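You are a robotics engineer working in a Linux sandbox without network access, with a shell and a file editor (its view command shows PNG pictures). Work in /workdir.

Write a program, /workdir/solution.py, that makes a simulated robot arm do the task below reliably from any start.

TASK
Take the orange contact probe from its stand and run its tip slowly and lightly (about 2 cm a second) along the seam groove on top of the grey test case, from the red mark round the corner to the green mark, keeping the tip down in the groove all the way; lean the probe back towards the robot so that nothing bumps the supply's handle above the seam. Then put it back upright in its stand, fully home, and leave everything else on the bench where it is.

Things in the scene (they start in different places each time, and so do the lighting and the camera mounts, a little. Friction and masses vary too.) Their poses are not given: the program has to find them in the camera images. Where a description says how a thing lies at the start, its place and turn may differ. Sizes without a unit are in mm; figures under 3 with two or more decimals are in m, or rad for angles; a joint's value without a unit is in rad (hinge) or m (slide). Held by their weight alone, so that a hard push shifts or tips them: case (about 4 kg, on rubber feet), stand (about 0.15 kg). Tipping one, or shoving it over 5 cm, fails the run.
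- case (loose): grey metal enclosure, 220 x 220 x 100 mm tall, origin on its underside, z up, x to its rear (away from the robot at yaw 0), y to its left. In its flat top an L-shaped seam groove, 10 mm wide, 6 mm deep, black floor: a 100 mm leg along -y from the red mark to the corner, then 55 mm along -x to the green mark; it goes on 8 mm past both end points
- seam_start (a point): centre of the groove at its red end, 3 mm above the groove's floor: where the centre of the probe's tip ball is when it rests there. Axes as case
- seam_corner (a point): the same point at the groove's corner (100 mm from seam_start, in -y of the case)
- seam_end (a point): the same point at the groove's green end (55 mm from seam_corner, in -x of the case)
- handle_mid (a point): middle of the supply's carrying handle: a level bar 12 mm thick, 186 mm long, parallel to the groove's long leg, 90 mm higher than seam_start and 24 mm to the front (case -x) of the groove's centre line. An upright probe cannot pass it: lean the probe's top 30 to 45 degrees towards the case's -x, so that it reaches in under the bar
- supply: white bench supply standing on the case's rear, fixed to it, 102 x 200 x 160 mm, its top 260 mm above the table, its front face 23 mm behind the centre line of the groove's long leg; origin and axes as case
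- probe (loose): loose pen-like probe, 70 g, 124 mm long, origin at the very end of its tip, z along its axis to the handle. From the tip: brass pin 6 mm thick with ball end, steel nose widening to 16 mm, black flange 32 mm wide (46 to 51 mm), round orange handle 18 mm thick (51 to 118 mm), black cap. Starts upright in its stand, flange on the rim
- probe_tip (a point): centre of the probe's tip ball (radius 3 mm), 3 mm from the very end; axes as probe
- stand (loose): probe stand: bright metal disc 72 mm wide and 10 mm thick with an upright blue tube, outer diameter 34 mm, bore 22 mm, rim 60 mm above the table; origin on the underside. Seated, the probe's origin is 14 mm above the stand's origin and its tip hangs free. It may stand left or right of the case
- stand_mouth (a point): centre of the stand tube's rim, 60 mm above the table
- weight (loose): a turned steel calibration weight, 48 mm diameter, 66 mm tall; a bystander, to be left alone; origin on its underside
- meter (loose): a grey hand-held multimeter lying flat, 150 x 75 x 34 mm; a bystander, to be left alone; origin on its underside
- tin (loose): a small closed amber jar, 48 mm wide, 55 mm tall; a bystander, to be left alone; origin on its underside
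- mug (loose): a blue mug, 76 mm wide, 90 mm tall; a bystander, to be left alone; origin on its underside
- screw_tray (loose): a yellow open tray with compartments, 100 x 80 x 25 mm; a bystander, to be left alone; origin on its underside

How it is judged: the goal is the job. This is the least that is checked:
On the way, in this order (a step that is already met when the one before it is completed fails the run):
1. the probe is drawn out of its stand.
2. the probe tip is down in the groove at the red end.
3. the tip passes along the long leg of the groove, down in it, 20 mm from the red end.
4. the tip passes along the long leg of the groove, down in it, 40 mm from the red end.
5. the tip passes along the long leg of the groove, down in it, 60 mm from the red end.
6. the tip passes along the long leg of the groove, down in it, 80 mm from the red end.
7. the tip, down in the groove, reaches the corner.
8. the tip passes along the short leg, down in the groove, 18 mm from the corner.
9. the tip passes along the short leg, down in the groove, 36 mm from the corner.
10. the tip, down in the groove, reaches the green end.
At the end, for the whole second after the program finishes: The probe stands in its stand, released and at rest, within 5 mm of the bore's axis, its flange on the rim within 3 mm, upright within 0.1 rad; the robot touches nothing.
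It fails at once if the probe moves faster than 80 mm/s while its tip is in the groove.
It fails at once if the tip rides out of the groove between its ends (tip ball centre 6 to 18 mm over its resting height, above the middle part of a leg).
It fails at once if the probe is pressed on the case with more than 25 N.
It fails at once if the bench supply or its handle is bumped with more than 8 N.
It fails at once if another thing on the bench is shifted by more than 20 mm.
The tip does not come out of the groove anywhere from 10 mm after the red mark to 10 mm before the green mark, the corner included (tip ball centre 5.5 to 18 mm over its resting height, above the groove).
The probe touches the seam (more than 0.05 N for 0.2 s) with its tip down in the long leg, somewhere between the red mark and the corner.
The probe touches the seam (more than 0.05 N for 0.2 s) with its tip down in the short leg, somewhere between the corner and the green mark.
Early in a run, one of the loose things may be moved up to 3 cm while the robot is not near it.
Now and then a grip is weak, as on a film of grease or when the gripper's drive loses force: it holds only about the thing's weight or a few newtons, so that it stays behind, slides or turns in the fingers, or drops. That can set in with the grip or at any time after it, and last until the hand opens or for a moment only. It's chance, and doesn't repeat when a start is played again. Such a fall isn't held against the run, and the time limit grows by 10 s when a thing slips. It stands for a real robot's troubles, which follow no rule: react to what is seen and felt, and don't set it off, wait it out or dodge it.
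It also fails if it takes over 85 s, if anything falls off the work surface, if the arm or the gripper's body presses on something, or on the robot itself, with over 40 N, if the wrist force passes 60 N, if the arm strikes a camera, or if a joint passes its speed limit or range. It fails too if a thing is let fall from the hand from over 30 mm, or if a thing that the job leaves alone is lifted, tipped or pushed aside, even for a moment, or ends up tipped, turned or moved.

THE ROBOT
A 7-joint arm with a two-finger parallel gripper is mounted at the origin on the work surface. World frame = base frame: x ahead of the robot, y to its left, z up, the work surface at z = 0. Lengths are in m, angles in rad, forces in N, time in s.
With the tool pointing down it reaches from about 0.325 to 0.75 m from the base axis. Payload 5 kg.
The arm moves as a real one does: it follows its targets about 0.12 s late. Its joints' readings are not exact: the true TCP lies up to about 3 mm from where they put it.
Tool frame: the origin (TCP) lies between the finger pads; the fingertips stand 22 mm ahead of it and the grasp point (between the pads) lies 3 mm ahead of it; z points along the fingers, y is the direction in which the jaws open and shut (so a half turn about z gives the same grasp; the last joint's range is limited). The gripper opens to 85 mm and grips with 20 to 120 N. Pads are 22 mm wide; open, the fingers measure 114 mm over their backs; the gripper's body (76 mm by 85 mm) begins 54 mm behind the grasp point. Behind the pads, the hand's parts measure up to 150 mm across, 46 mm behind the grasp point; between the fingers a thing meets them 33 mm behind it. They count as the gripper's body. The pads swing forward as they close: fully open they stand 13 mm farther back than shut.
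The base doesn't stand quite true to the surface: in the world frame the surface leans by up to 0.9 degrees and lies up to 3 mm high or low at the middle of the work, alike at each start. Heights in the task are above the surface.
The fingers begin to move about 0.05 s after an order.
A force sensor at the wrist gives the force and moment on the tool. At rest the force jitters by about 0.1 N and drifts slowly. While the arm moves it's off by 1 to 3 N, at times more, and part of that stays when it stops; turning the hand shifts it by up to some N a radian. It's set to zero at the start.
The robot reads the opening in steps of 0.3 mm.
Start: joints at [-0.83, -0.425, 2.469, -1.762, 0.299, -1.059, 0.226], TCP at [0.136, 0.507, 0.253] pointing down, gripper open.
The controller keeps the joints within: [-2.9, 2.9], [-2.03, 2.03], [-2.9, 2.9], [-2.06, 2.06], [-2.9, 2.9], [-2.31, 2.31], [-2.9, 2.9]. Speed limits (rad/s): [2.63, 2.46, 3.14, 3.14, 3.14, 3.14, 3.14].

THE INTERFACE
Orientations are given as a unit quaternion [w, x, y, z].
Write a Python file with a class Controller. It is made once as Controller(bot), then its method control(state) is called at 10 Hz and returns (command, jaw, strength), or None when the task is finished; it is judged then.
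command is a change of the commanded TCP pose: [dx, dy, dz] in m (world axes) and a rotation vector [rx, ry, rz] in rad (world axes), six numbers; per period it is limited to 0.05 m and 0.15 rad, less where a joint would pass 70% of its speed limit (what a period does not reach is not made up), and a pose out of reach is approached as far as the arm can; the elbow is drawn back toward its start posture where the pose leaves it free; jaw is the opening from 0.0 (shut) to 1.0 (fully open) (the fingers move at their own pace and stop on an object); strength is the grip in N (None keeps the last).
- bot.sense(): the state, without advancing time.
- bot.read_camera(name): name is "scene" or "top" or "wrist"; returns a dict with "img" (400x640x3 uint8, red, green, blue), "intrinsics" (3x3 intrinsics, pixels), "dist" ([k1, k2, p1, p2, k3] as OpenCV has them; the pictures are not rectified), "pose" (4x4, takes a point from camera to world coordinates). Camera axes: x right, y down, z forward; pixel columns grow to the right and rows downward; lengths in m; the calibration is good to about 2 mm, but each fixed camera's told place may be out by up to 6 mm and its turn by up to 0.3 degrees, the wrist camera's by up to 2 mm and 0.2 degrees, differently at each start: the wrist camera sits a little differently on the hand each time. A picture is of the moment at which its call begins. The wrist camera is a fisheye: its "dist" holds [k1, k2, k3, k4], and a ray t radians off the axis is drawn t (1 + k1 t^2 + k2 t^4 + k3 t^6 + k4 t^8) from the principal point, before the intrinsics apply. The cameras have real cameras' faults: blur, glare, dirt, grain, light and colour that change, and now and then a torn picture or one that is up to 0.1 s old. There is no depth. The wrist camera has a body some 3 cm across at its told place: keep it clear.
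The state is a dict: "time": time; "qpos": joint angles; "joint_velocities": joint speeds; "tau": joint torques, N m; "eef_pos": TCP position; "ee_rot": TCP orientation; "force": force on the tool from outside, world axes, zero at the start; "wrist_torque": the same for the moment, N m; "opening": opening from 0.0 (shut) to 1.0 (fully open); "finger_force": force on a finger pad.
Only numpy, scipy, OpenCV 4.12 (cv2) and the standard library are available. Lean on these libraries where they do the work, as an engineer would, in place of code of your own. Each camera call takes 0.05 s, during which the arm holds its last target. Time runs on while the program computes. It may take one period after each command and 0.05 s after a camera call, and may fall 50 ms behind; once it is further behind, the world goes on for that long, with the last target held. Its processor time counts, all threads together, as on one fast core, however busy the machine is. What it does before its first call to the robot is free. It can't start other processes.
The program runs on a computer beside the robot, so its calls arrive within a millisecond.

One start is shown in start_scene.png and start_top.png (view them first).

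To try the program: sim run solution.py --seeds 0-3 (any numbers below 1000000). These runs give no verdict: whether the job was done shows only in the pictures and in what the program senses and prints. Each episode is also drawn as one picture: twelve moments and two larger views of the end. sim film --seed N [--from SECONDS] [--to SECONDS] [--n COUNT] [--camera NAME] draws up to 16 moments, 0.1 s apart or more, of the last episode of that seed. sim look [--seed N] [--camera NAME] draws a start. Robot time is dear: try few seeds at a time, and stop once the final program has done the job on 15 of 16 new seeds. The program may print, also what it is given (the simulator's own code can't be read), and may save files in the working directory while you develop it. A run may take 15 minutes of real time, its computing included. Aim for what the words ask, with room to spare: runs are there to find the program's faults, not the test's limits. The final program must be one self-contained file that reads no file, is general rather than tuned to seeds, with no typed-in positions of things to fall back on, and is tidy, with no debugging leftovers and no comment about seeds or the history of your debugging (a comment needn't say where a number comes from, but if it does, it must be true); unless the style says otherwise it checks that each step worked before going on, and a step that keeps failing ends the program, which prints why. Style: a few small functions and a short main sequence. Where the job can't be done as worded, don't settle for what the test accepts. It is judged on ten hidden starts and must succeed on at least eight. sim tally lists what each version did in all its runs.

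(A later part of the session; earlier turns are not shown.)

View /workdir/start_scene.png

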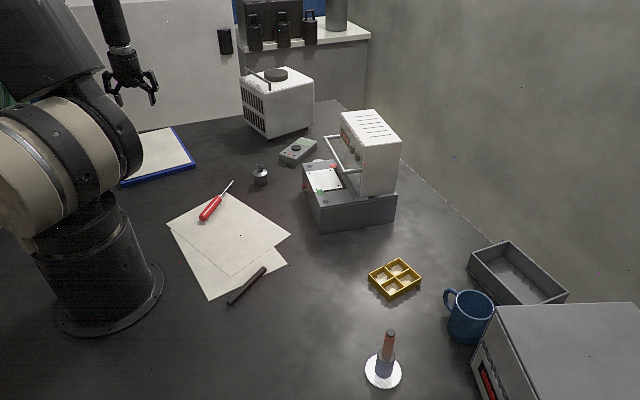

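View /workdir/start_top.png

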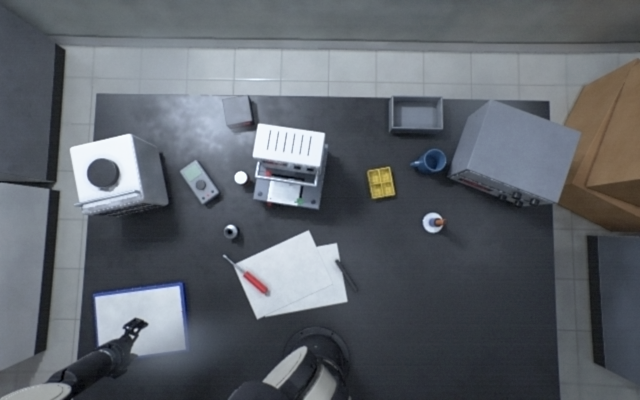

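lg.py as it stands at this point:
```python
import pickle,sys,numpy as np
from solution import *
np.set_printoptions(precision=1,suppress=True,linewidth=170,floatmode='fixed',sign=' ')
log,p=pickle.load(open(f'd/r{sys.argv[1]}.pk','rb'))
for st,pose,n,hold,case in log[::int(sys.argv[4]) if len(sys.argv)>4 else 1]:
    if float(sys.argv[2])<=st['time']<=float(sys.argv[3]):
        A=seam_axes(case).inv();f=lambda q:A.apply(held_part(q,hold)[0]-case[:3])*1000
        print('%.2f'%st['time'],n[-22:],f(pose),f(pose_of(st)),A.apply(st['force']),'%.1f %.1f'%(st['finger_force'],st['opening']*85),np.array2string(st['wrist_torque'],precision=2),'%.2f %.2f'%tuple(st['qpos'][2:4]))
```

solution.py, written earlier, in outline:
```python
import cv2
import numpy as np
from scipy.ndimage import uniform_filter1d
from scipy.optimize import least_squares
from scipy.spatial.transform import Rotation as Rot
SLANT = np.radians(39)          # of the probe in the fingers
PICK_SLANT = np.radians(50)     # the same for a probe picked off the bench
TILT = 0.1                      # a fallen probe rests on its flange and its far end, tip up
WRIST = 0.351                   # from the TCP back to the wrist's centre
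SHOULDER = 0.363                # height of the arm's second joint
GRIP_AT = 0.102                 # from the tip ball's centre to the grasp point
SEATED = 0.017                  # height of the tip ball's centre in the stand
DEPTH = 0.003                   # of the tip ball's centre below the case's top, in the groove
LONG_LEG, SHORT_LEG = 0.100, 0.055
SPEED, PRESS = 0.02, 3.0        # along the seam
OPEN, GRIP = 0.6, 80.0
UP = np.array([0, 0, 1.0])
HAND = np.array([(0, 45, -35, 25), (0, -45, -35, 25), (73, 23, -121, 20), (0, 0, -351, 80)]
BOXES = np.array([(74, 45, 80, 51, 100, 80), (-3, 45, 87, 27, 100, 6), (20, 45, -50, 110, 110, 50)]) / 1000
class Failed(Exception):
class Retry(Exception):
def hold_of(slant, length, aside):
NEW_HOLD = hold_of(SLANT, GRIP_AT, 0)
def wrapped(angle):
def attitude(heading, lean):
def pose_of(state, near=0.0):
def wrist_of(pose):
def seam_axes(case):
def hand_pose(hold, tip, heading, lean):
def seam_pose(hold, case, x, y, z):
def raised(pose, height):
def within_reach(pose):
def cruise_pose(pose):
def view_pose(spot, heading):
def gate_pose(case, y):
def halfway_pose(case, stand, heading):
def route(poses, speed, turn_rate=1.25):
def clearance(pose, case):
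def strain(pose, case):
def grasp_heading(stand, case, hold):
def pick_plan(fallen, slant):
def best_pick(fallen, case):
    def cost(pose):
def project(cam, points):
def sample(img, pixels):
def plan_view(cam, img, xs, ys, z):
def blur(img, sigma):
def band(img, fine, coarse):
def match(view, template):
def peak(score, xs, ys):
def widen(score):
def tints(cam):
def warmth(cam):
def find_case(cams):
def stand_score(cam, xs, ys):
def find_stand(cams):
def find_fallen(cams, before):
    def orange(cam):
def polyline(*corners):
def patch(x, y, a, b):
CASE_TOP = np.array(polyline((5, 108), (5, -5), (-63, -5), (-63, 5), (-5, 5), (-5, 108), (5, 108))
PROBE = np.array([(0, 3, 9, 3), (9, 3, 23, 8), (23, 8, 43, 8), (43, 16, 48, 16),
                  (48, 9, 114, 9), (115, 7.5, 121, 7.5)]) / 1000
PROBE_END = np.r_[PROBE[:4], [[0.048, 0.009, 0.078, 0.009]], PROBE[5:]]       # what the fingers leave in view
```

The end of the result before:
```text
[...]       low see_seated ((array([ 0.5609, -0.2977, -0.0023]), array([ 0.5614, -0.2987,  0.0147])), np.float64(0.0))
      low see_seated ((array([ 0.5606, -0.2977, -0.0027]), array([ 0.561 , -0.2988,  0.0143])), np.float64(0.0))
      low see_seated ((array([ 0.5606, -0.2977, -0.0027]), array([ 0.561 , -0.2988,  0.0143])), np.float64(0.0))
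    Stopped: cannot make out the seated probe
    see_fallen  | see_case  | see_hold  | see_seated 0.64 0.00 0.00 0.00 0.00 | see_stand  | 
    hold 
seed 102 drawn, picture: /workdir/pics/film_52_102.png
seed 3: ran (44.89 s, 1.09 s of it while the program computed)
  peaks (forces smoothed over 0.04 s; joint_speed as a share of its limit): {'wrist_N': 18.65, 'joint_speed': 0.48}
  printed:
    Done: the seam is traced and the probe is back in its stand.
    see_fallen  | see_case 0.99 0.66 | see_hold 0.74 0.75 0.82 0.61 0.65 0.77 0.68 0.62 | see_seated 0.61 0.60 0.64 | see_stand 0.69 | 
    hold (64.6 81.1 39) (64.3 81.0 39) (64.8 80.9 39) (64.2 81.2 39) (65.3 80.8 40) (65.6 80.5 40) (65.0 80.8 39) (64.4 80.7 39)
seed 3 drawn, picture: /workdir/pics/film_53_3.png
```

```bash
cd /workdir && python3 pics.py 102; cat pics.py; python3 lg.py 102 0 9 | tail -45
```

View /workdir/m.png

View /workdir/pics/film_52_102.png

```text
import pickle,sys,cv2,numpy as np
log,p=pickle.load(open(f'd/r{sys.argv[1]}.pk','rb'));im=[];last=-9
for n,st,c,i in p:
    if n=='wrist' and st['time']-last>.05 and (len(sys.argv)<3 or float(sys.argv[2])<=st['time']<=float(sys.argv[3])):
        last=st['time'];a=np.ascontiguousarray(c['img'][...,::-1]);cv2.putText(a,'%.1f'%last,(5,390),0,.7,(0,255,255),2);im.append(a)
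im=im[:12]
while len(im)%3: im.append(im[0]*0)
cv2.imwrite('m.png',np.vstack([np.hstack(im[i:i+3]) for i in range(0,len(im),3)]))
2.10 ey/view_stand/fly/move [-43.5 364.5 167.7] [-86.0 428.0 169.1] [ 0.4  0.1 -0.0] 0.0 50.9 [ 0.00 -0.02  0.02] 2.32 -1.62
2.20 ey/view_stand/fly/move [-27.0 334.1 167.7] [-65.4 400.0 169.1] [ 0.3  0.5  0.1] 0.0 50.9 [-0.01 -0.02  0.01] 2.31 -1.62
2.30 ey/view_stand/fly/move [-12.4 302.7 167.7] [-46.7 370.7 169.1] [ 0.0 -0.6 -0.7] 0.0 50.9 [ 0.01 -0.02  0.01] 2.31 -1.62
2.40 ey/view_stand/fly/move [   0.2  270.4  167.7] [-29.8 340.4 169.1] [ 0.6 -0.3 -0.1] 0.0 50.9 [ 0.01 -0.01  0.01] 2.31 -1.62
2.50 ey/view_stand/fly/move [  10.7  237.5  167.7] [-14.8 309.2 169.1] [ 0.6  0.0 -0.3] 0.0 50.9 [ 0.00 -0.02  0.01] 2.31 -1.62
2.60 ey/view_stand/fly/move [  19.2  204.1  167.7] [ -1.8 277.1 169.1] [ 0.5 -0.1  0.4] 0.0 50.9 [ 0.01 -0.02  0.01] 2.31 -1.62
2.70 ey/view_stand/fly/move [  25.6  170.2  167.7] [   9.1  244.3  169.1] [-0.4 -0.0 -0.9] 0.0 50.9 [-0.01 -0.03 -0.01] 2.30 -1.62
2.80 ey/view_stand/fly/move [  29.9  136.0  167.7] [  18.0  210.9  169.1] [-0.0 -0.7 -0.5] 0.0 50.9 [-0.01 -0.02 -0.01] 2.30 -1.62
2.90 ey/view_stand/fly/move [  32.0  101.6  167.7] [  24.8  177.0  169.1] [-0.7 -0.3  0.2] 0.0 50.9 [-0.01 -0.01  0.01] 2.30 -1.62
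3.00 ey/view_stand/fly/move [  32.0   67.3  167.7] [  29.5  142.9  169.1] [ 0.5  0.2  1.1] 0.0 50.9 [ 0.00 -0.01  0.00] 2.30 -1.62
3.10 ey/view_stand/fly/move [  29.8   33.0  167.7] [  32.0  108.6  169.1] [-0.7  0.2  0.1] 0.0 50.9 [-0.01 -0.00 -0.00] 2.30 -1.62
3.20 ey/view_stand/fly/move [  27.6    0.6  166.3] [  32.4   74.2  169.1] [ 0.6 -0.1  0.8] 0.0 50.9 [-0.00  0.00  0.01] 2.30 -1.62
3.30 ey/view_stand/fly/move [ 29.7 -27.1 160.4] [  30.9   40.2  169.2] [-0.1 -0.0  0.4] 0.0 50.9 [-0.02  0.01 -0.01] 2.30 -1.62
3.40 ey/view_stand/fly/move [ 37.1 -50.7 150.1] [  29.7    8.3  169.6] [-0.6  0.5 -0.1] 0.0 50.9 [-0.04  0.05 -0.00] 2.30 -1.61
3.50 ey/view_stand/fly/move [ 50.2 -70.4 135.6] [ 32.2 -18.8 168.1] [-1.2  0.5  0.4] 0.0 50.9 [-0.03  0.06 -0.01] 2.32 -1.57
3.60 ey/view_stand/fly/move [ 69.5 -86.2 117.0] [ 39.3 -43.4 160.9] [-0.7  0.2  0.6] 0.0 50.9 [-0.03  0.05 -0.01] 2.36 -1.51
3.70 ey/view_stand/fly/move [ 91.6 -98.3  94.8] [ 51.3 -65.4 147.3] [-1.2 -0.8  0.5] 0.0 50.9 [-0.00  0.04  0.01] 2.40 -1.42
3.80 ey/view_stand/fly/move [ 108.1 -108.5   69.9] [ 69.0 -82.9 128.9] [ 0.2  0.6  0.9] 0.0 50.9 [ 0.03 -0.01 -0.01] 2.44 -1.29
3.90 ey/view_stand/fly/move [ 119.3 -116.5   44.6] [ 89.6 -96.6 105.3] [ 1.4 -0.5  0.8] 0.0 50.9 [ 0.06 -0.13 -0.00] 2.47 -1.13
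4.00 ey/view_stand/fly/move [ 125.9 -121.9   23.5] [ 105.5 -108.4   75.9] [ 1.5 -0.4 -0.4] 0.0 50.9 [ 0.08 -0.20  0.00] 2.50 -0.98
4.10 ey/view_stand/fly/move [ 127.7 -124.8    6.6] [ 116.1 -117.2   47.0] [ 1.6 -0.8  0.0] 0.0 50.9 [ 0.12 -0.25  0.00] 2.51 -0.84
4.20 ey/view_stand/fly/move [ 126.6 -125.6   -5.3] [ 122.3 -123.2   22.6] [ 0.4  0.5  0.5] 0.0 50.9 [ 0.12 -0.28  0.01] 2.51 -0.74
4.30 ey/view_stand/fly/move [ 126.1 -126.0  -10.1] [ 124.0 -127.3    3.0] [ 0.1  0.7 -0.3] 0.0 50.9 [ 0.13 -0.28  0.00] 2.51 -0.68
4.40 ew_stand/fly/move/wait [ 126.1 -126.0  -10.1] [ 122.8 -129.6   -9.0] [  0.4 -10.7  -0.2] 0.0 50.9 [-0.86 -0.12  0.70] 2.50 -0.67
4.50 ew_stand/fly/move/wait [ 126.1 -126.0  -10.1] [ 123.2 -129.0  -11.6] [-0.1 -9.4 -1.7] 0.0 50.9 [-0.74 -0.22  0.59] 2.50 -0.66
4.60 ew_stand/fly/move/wait [ 126.1 -126.0  -10.1] [ 124.7 -128.0   -9.5] [-0.6 -9.3 -2.0] 0.0 50.9 [-0.79 -0.23  0.60] 2.50 -0.66
4.70 take_probe/move [ 122.4 -129.1  -10.5] [ 125.7 -127.5   -7.5] [-0.5 -8.0 -2.1] 0.0 50.9 [-0.65 -0.23  0.52] 2.50 -0.66
4.91 take_probe/move [ 115.0 -135.3  -11.4] [ 126.2 -127.0   -7.0] [ 0.7 -7.0  6.8] 0.0 50.9 [-0.22  0.18  0.43] 2.50 -0.66
5.01 take_probe/move [ 103.7 -144.4  -12.6] [ 123.7 -128.1   -7.3] [ 0.3 -0.7 -0.0] 0.0 50.9 [ 0.12 -0.27  0.04] 2.50 -0.66
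5.11 take_probe/move [  89.7 -155.5  -14.7] [ 116.9 -133.2   -8.0] [-0.3  1.1  0.3] 0.0 50.9 [ 0.16 -0.26 -0.01] 2.50 -0.65
5.21 take_probe/move [  75.6 -166.3  -19.5] [ 105.9 -142.3  -10.4] [ 0.6 -0.3  0.5] 0.0 50.9 [ 0.18 -0.28 -0.02] 2.49 -0.65
5.31 take_probe/move [  65.2 -174.1  -26.8] [  91.9 -153.7  -14.4] [ 0.5  0.7  0.2] 0.0 50.9 [ 0.19 -0.29 -0.01] 2.49 -0.65
5.41 take_probe/move [  58.6 -178.9  -35.1] [  78.1 -164.7  -20.3] [ 0.8  1.3  0.7] 0.0 50.9 [ 0.16 -0.32  0.01] 2.48 -0.65
5.51 take_probe/move [  55.9 -180.9  -43.2] [  66.6 -172.9  -27.9] [ 0.2  0.6 -0.7] 0.0 50.9 [ 0.21 -0.36  0.01] 2.48 -0.66
5.61 take_probe/move [  55.9 -180.9  -50.3] [  58.9 -177.5  -35.4] [-0.8 -0.6 -0.1] 0.0 50.9 [ 0.23 -0.35 -0.01] 2.47 -0.68
5.71 take_probe/move [  55.9 -180.9  -54.4] [  56.3 -179.9  -42.5] [ 0.1  0.7  0.5] 0.0 50.9 [ 0.22 -0.37 -0.01] 2.47 -0.68
5.81 take_probe/move [  55.9 -180.9  -55.5] [  56.0 -180.7  -48.4] [-0.1  0.5 -0.0] 0.0 50.9 [ 0.23 -0.38  0.02] 2.48 -0.69
5.91 take_probe/move/wait [  55.9 -180.9  -55.5] [  56.1 -181.0  -52.2] [ 0.0 -0.4  0.2] 0.0 50.9 [ 0.22 -0.37 -0.00] 2.48 -0.69
6.01 take_probe/move/wait [  55.9 -180.9  -55.5] [  56.2 -180.8  -54.0] [-0.2  0.1 -0.1] 0.0 50.9 [ 0.24 -0.38 -0.00] 2.48 -0.69
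6.11 take_probe/move/wait [  55.9 -180.9  -55.5] [  56.3 -180.8  -54.3] [-0.2  0.0  0.1] 0.0 50.9 [ 0.23 -0.36 -0.02] 2.48 -0.69
6.21 take_probe/look [  55.9 -180.9  -55.5] [  56.3 -180.7  -54.4] [-0.2 -0.0  0.0] 0.0 50.9 [ 0.23 -0.38  0.00] 2.48 -0.69
6.41 take_probe/look [  55.9 -180.9  -55.5] [  56.1 -180.7  -54.9] [ 0.0 -0.0 -0.2] 0.0 50.9 [ 0.23 -0.36  0.01] 2.48 -0.69
6.62 take_probe/look [  55.9 -180.9  -55.5] [  55.9 -180.6  -55.3] [ 0.2  0.0  0.2] 0.0 50.9 [ 0.22 -0.37 -0.00] 2.48 -0.69
6.82 take_probe/look [  55.9 -180.9  -55.5] [  55.9 -180.6  -55.3] [ 0.2  0.2 -0.0] 0.0 50.9 [ 0.22 -0.37 -0.01] 2.48 -0.69
7.02  [  55.9 -180.9  -55.5] [  55.9 -180.6  -55.3] [-0.2  0.2  0.1] 0.0 50.9 [ 0.22 -0.37 -0.00] 2.48 -0.69
```

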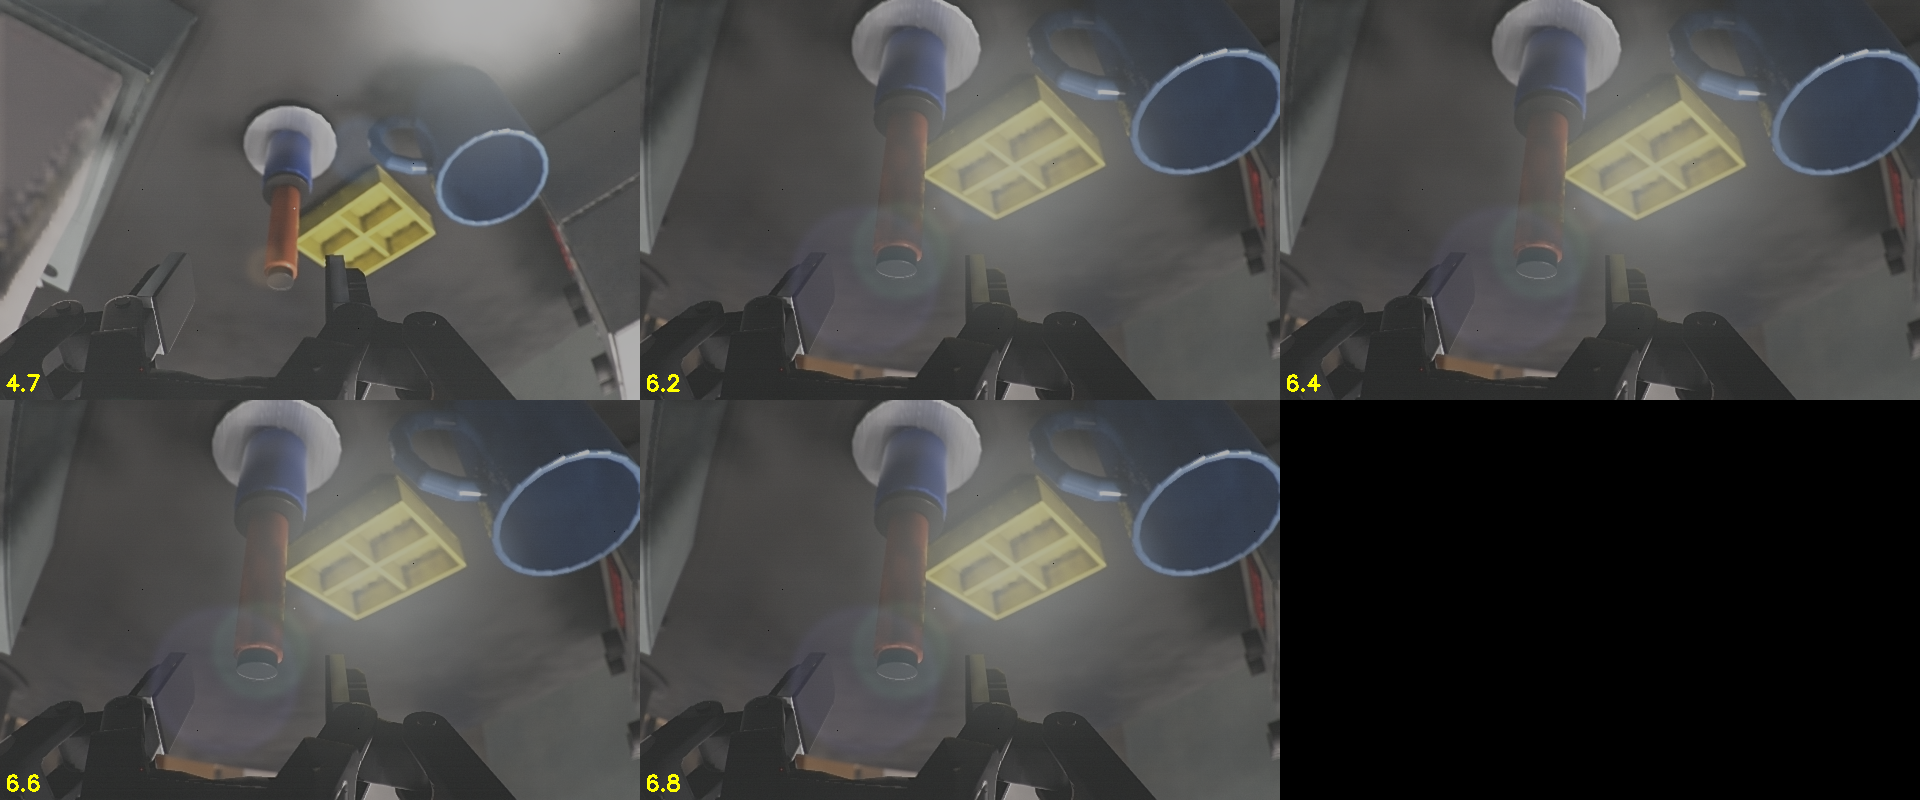

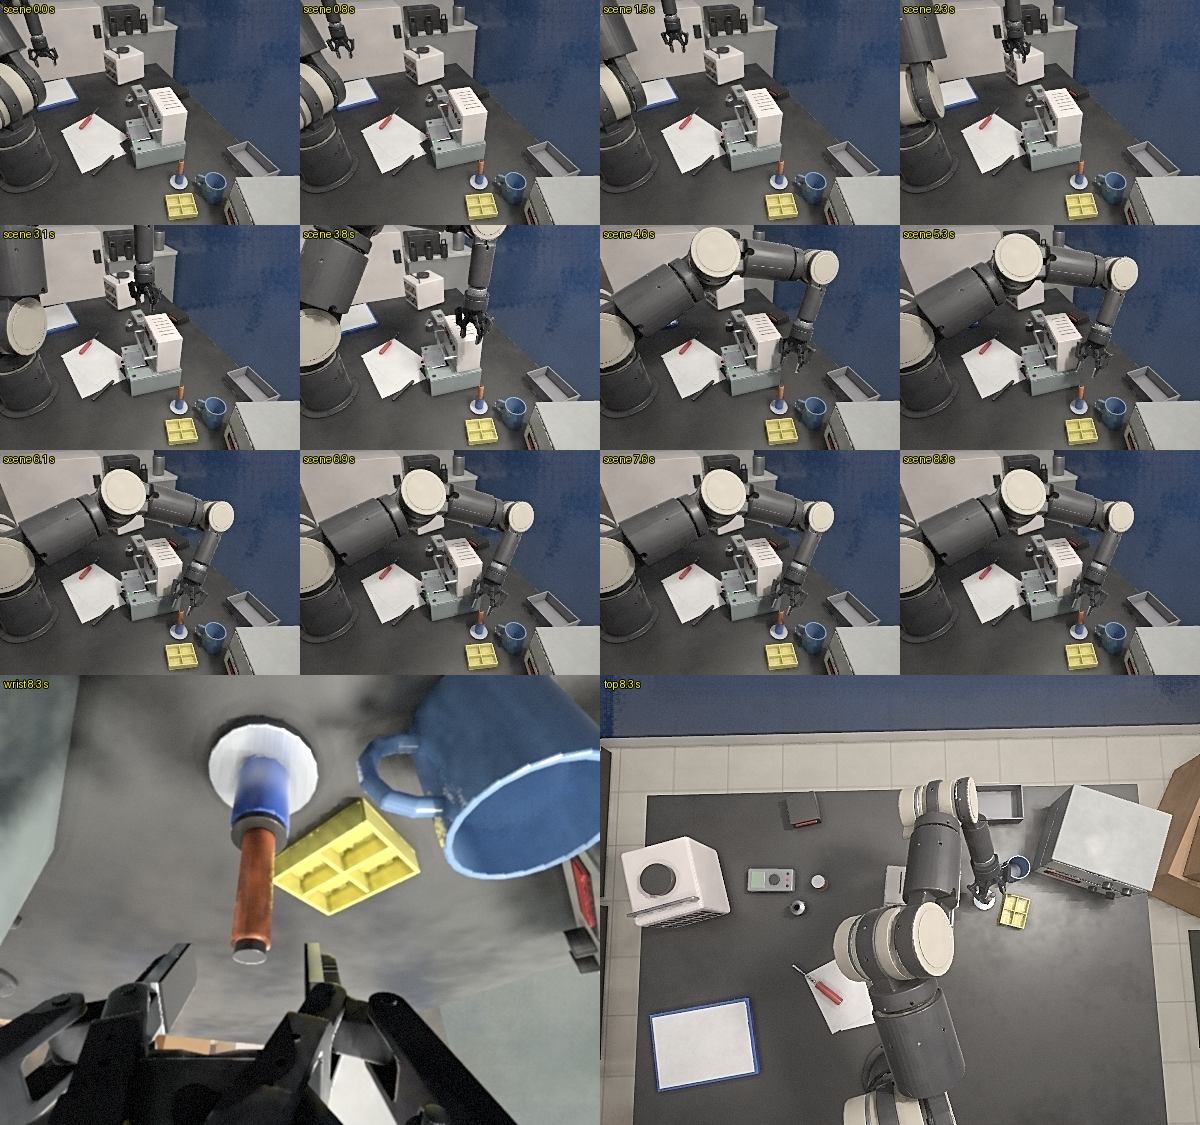

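```bash
cd /workdir && cat ks.py; python3 - <<'F'
import pickle,numpy as np
from solution import *
np.set_printoptions(precision=3,suppress=True,linewidth=170)
log,p=pickle.load(open('d/r102.pk','rb'))
case=log[5][4];print(case,p[2][3]['stand'],p[-1][3]['stand'])
for st,pose,n,h,c in log[30:62]:
    a=pose_of(st,pose[3])
    P=seam_axes(case).inv().apply(a[:3] + attitude(*a[3:]).apply(HAND[:, :3]) - case[:3])
    g=np.linalg.norm(np.maximum(abs(P[:, None] - BOXES[:, :3]) - BOXES[:, 3:], 0),axis=2)-HAND[:,3:]
    print('%.1f'%st['time'],a,'%.3f'%clearance(a,case),np.unravel_index(g.argmin(),g.shape)[0],P[np.unravel_index(g.argmin(),g.shape)[0]],st['force'])
for n,st,c,i in p[2:]:
    print(probe_score(c,warmth(c),i['stand']+SEATED*UP,UP))
F
sim film --seed 102 --from 0 --to 5 --n 8 --camera top
```

```text
from kin import *
import pickle,os,sys
import solution as S
from multiprocessing import Pool
np.set_printoptions(precision=2)
def lay(s):
    if s==0: return np.array([.525,-.113,.1,-.1,0,0]),np.array([.564,-.296,0])
    r=np.random.default_rng(s)
    while 1:
        c=np.r_[r.uniform(.54,.73),r.uniform(-.12,.14),0];yaw=r.uniform(-.26,.26);st=np.r_[r.uniform(.38,.64),r.uniform(.18,.47)*r.choice([-1,1]),0]
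        if st[1]<0 and (st[0]>.6 or st[0]-st[1]>1.0): continue
        if np.linalg.norm(st-c)>.22 and .44<np.linalg.norm(st)<.70: return np.r_[c+R.from_euler('z',yaw).apply([-.02,-.045,.1]),yaw,0,0],st
def run(s):
    cs,st=lay(s);c=S.Controller(None);c.case=cs;c.stand=st;c.heading=S.grasp_heading(st,cs,S.NEW_HOLD);c.pose=cur=np.array([.136,.507,.253,1.308,0])
    way=[]
    def mv(*p,speed=0): way.extend(p);yield
    c.move=mv;next(c.view_stand());way=way[1:]
    sp=lambda *a:S.seam_pose(c.hold,c.case,*a);hi=S.within_reach(c.stand_pose(.12))
    legs=[way,[c.stand_pose(.07),c.stand_pose(0)],[c.stand_pose(.075)],[hi,S.halfway_pose(cs,st,c.heading),S.gate_pose(cs,.07)]]
    legs+=[[sp(-.06,.1,.115),sp(-.05,.1,.035),sp(0,.1,-.003),sp(0,0,-.003),sp(-.055,0,-.003)],[sp(-.055,0,.04),S.gate_pose(cs,0),S.halfway_pose(cs,st,c.heading),hi],[c.stand_pose(.09),c.stand_pose(0)]]
    q=Q0.copy();Q=[q];E=[];cl=[];ct=[]
    for l in legs:
        E.append(0);cl.append(9);ct.append(9)
        for p in list(S.route([cur]+l,.25))+[l[-1]]*8:
            Rm=S.attitude(*p[3:]).as_matrix();q=step(q,p[:3],Rm,.03);Q.append(q);E[-1]=max(E[-1],np.linalg.norm(fk(q)[0]-p[:3]))
            cl[-1]=min(cl[-1],S.clearance(p,cs))
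            P=S.seam_axes(cs).inv().apply(p[:3]+np.array([c.hold[:3]*(len(E)>3),[0,0,.02]])@Rm.T-cs[:3]);ct[-1]=min(ct[-1],np.linalg.norm(np.maximum(abs(P[:,None]-S.BOXES[:2][:,:3])-S.BOXES[:2][:,3:],0),axis=2).min())
        cur=l[-1]
    Q=np.array(Q);m=(LIM-abs(Q).max(0))[[0,2,3,5]]
    if max(E)>.001 or min(cl[:3]+cl[6:])<.035 or min(cl[3],ct[3],ct[0])<.025 or (-Q[:,3]).min()<.55: return ' '.join(map(str,(s,st[:2],cs[:2],round(c.heading,2),m,round((-Q[:,3]).min(),2),(np.array(E)*1000).astype(int),(np.array(cl)*1000).astype(int),(np.array(ct)*1000).astype(int)[[0,3,5]])))
if __name__=='__main__':
    for r in Pool(4).map(run,range(200)):
        if r: print(r)
[ 0.525 -0.113  0.1   -0.1    0.     0.   ] [ 0.564 -0.296  0.   ] [ 0.562 -0.298 -0.003]
3.3 [ 0.508 -0.114  0.351  0.632  0.003] 0.102 0 [ 0.013 -0.036  0.286] [-0.147 -0.032  0.374]
3.4 [ 0.502 -0.144  0.352  0.606  0.004] 0.103 0 [ 0.01  -0.068  0.287] [-0.547  0.607 -0.106]
3.5 [ 0.502 -0.17   0.351  0.585 -0.003] 0.107 0 [ 0.011 -0.094  0.286] [-1.183  0.617  0.415]
3.6 [ 0.508 -0.193  0.345  0.567 -0.03 ] 0.109 1 [-0.036 -0.046  0.28 ] [-0.7    0.221  0.648]
3.7 [ 0.52  -0.213  0.334  0.554 -0.077] 0.092 1 [-0.02  -0.063  0.269] [-1.256 -0.645  0.482]
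3.8 [ 0.541 -0.229  0.319  0.547 -0.137] 0.073 1 [ 0.004 -0.076  0.254] [0.275 0.615 0.856]
3.9 [ 0.565 -0.242  0.299  0.547 -0.205] 0.054 1 [ 0.031 -0.084  0.233] [ 1.309 -0.661  0.82 ]
4.0 [ 0.585 -0.252  0.273  0.547 -0.275] 0.033 1 [ 0.054 -0.091  0.206] [ 1.407 -0.523 -0.35 ]
4.1 [ 0.6   -0.259  0.246  0.548 -0.334] 0.019 1 [ 0.071 -0.095  0.179] [ 1.522 -0.919  0.041]
4.2 [ 0.609 -0.263  0.223  0.549 -0.379] 0.017 1 [ 0.082 -0.097  0.155] [0.415 0.456 0.47 ]
4.3 [ 0.613 -0.265  0.204  0.549 -0.41 ] 0.019 1 [ 0.087 -0.099  0.136] [ 0.183  0.675 -0.266]
4.4 [ 0.614 -0.267  0.193  0.55  -0.43 ] 0.020 1 [ 0.088 -0.1    0.124] [ -0.711 -10.732  -0.242]
4.5 [ 0.614 -0.266  0.19   0.549 -0.433] 0.019 1 [ 0.089 -0.099  0.122] [-1.054 -9.365 -1.704]
4.6 [ 0.616 -0.265  0.192  0.55  -0.429] 0.018 1 [ 0.09  -0.098  0.124] [-1.516 -9.149 -2.023]
4.7 [ 0.616 -0.265  0.194  0.55  -0.425] 0.018 1 [ 0.09  -0.098  0.126] [-1.299 -7.927 -2.077]
4.9 [ 0.617 -0.265  0.194  0.55  -0.424] 0.017 1 [ 0.091 -0.097  0.126] [ 0.005 -7.006  6.753]
5.0 [ 0.615 -0.265  0.194  0.55  -0.432] 0.018 1 [ 0.089 -0.098  0.126] [ 0.24  -0.678 -0.009]
5.1 [ 0.61  -0.268  0.194  0.551 -0.457] 0.021 1 [ 0.085 -0.101  0.126] [-0.155  1.071  0.278]
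5.2 [ 0.602 -0.274  0.193  0.551 -0.499] 0.027 1 [ 0.078 -0.107  0.123] [ 0.59  -0.396  0.489]
5.3 [ 0.591 -0.281  0.189  0.55  -0.55 ] 0.031 10 [ 0.124 -0.129  0.175] [0.619 0.676 0.18 ]
5.4 [ 0.581 -0.288  0.184  0.55  -0.601] 0.031 9 [ 0.131 -0.124  0.191] [0.935 1.183 0.748]
5.5 [ 0.572 -0.293  0.176  0.549 -0.642] 0.030 9 [ 0.127 -0.127  0.181] [ 0.245  0.535 -0.651]
5.6 [ 0.566 -0.295  0.169  0.55  -0.669] 0.027 8 [ 0.138 -0.117  0.194] [-0.828 -0.521 -0.142]
5.7 [ 0.564 -0.296  0.162  0.551 -0.679] 0.024 8 [ 0.138 -0.118  0.186] [0.176 0.657 0.542]
5.8 [ 0.564 -0.297  0.156  0.551 -0.681] 0.023 8 [ 0.138 -0.119  0.18 ] [-0.009  0.456 -0.011]
5.9 [ 0.564 -0.297  0.152  0.551 -0.68 ] 0.022 8 [ 0.138 -0.119  0.176] [-0.02  -0.365  0.186]
6.0 [ 0.564 -0.297  0.15   0.55  -0.68 ] 0.022 8 [ 0.138 -0.119  0.175] [-0.17   0.118 -0.146]
6.1 [ 0.564 -0.297  0.15   0.55  -0.679] 0.022 8 [ 0.138 -0.119  0.175] [-0.212  0.067  0.064]
6.2 [ 0.564 -0.297  0.15   0.55  -0.679] 0.022 8 [ 0.138 -0.119  0.174] [-0.211  0.004  0.009]
6.4 [ 0.564 -0.297  0.149  0.55  -0.679] 0.021 8 [ 0.138 -0.119  0.174] [ 0.016 -0.033 -0.19 ]
6.6 [ 0.564 -0.297  0.149  0.55  -0.68 ] 0.021 8 [ 0.137 -0.119  0.173] [0.168 0.009 0.156]
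6.8 [ 0.564 -0.297  0.149  0.55  -0.68 ] 0.021 8 [ 0.137 -0.119  0.173] [ 0.198  0.218 -0.041]
[0.174]
[0.022]
[0.014]
[0.011]
[0.01]
picture: /workdir/pics/part_2_102.png
```

View /workdir/pics/part_2_102.png

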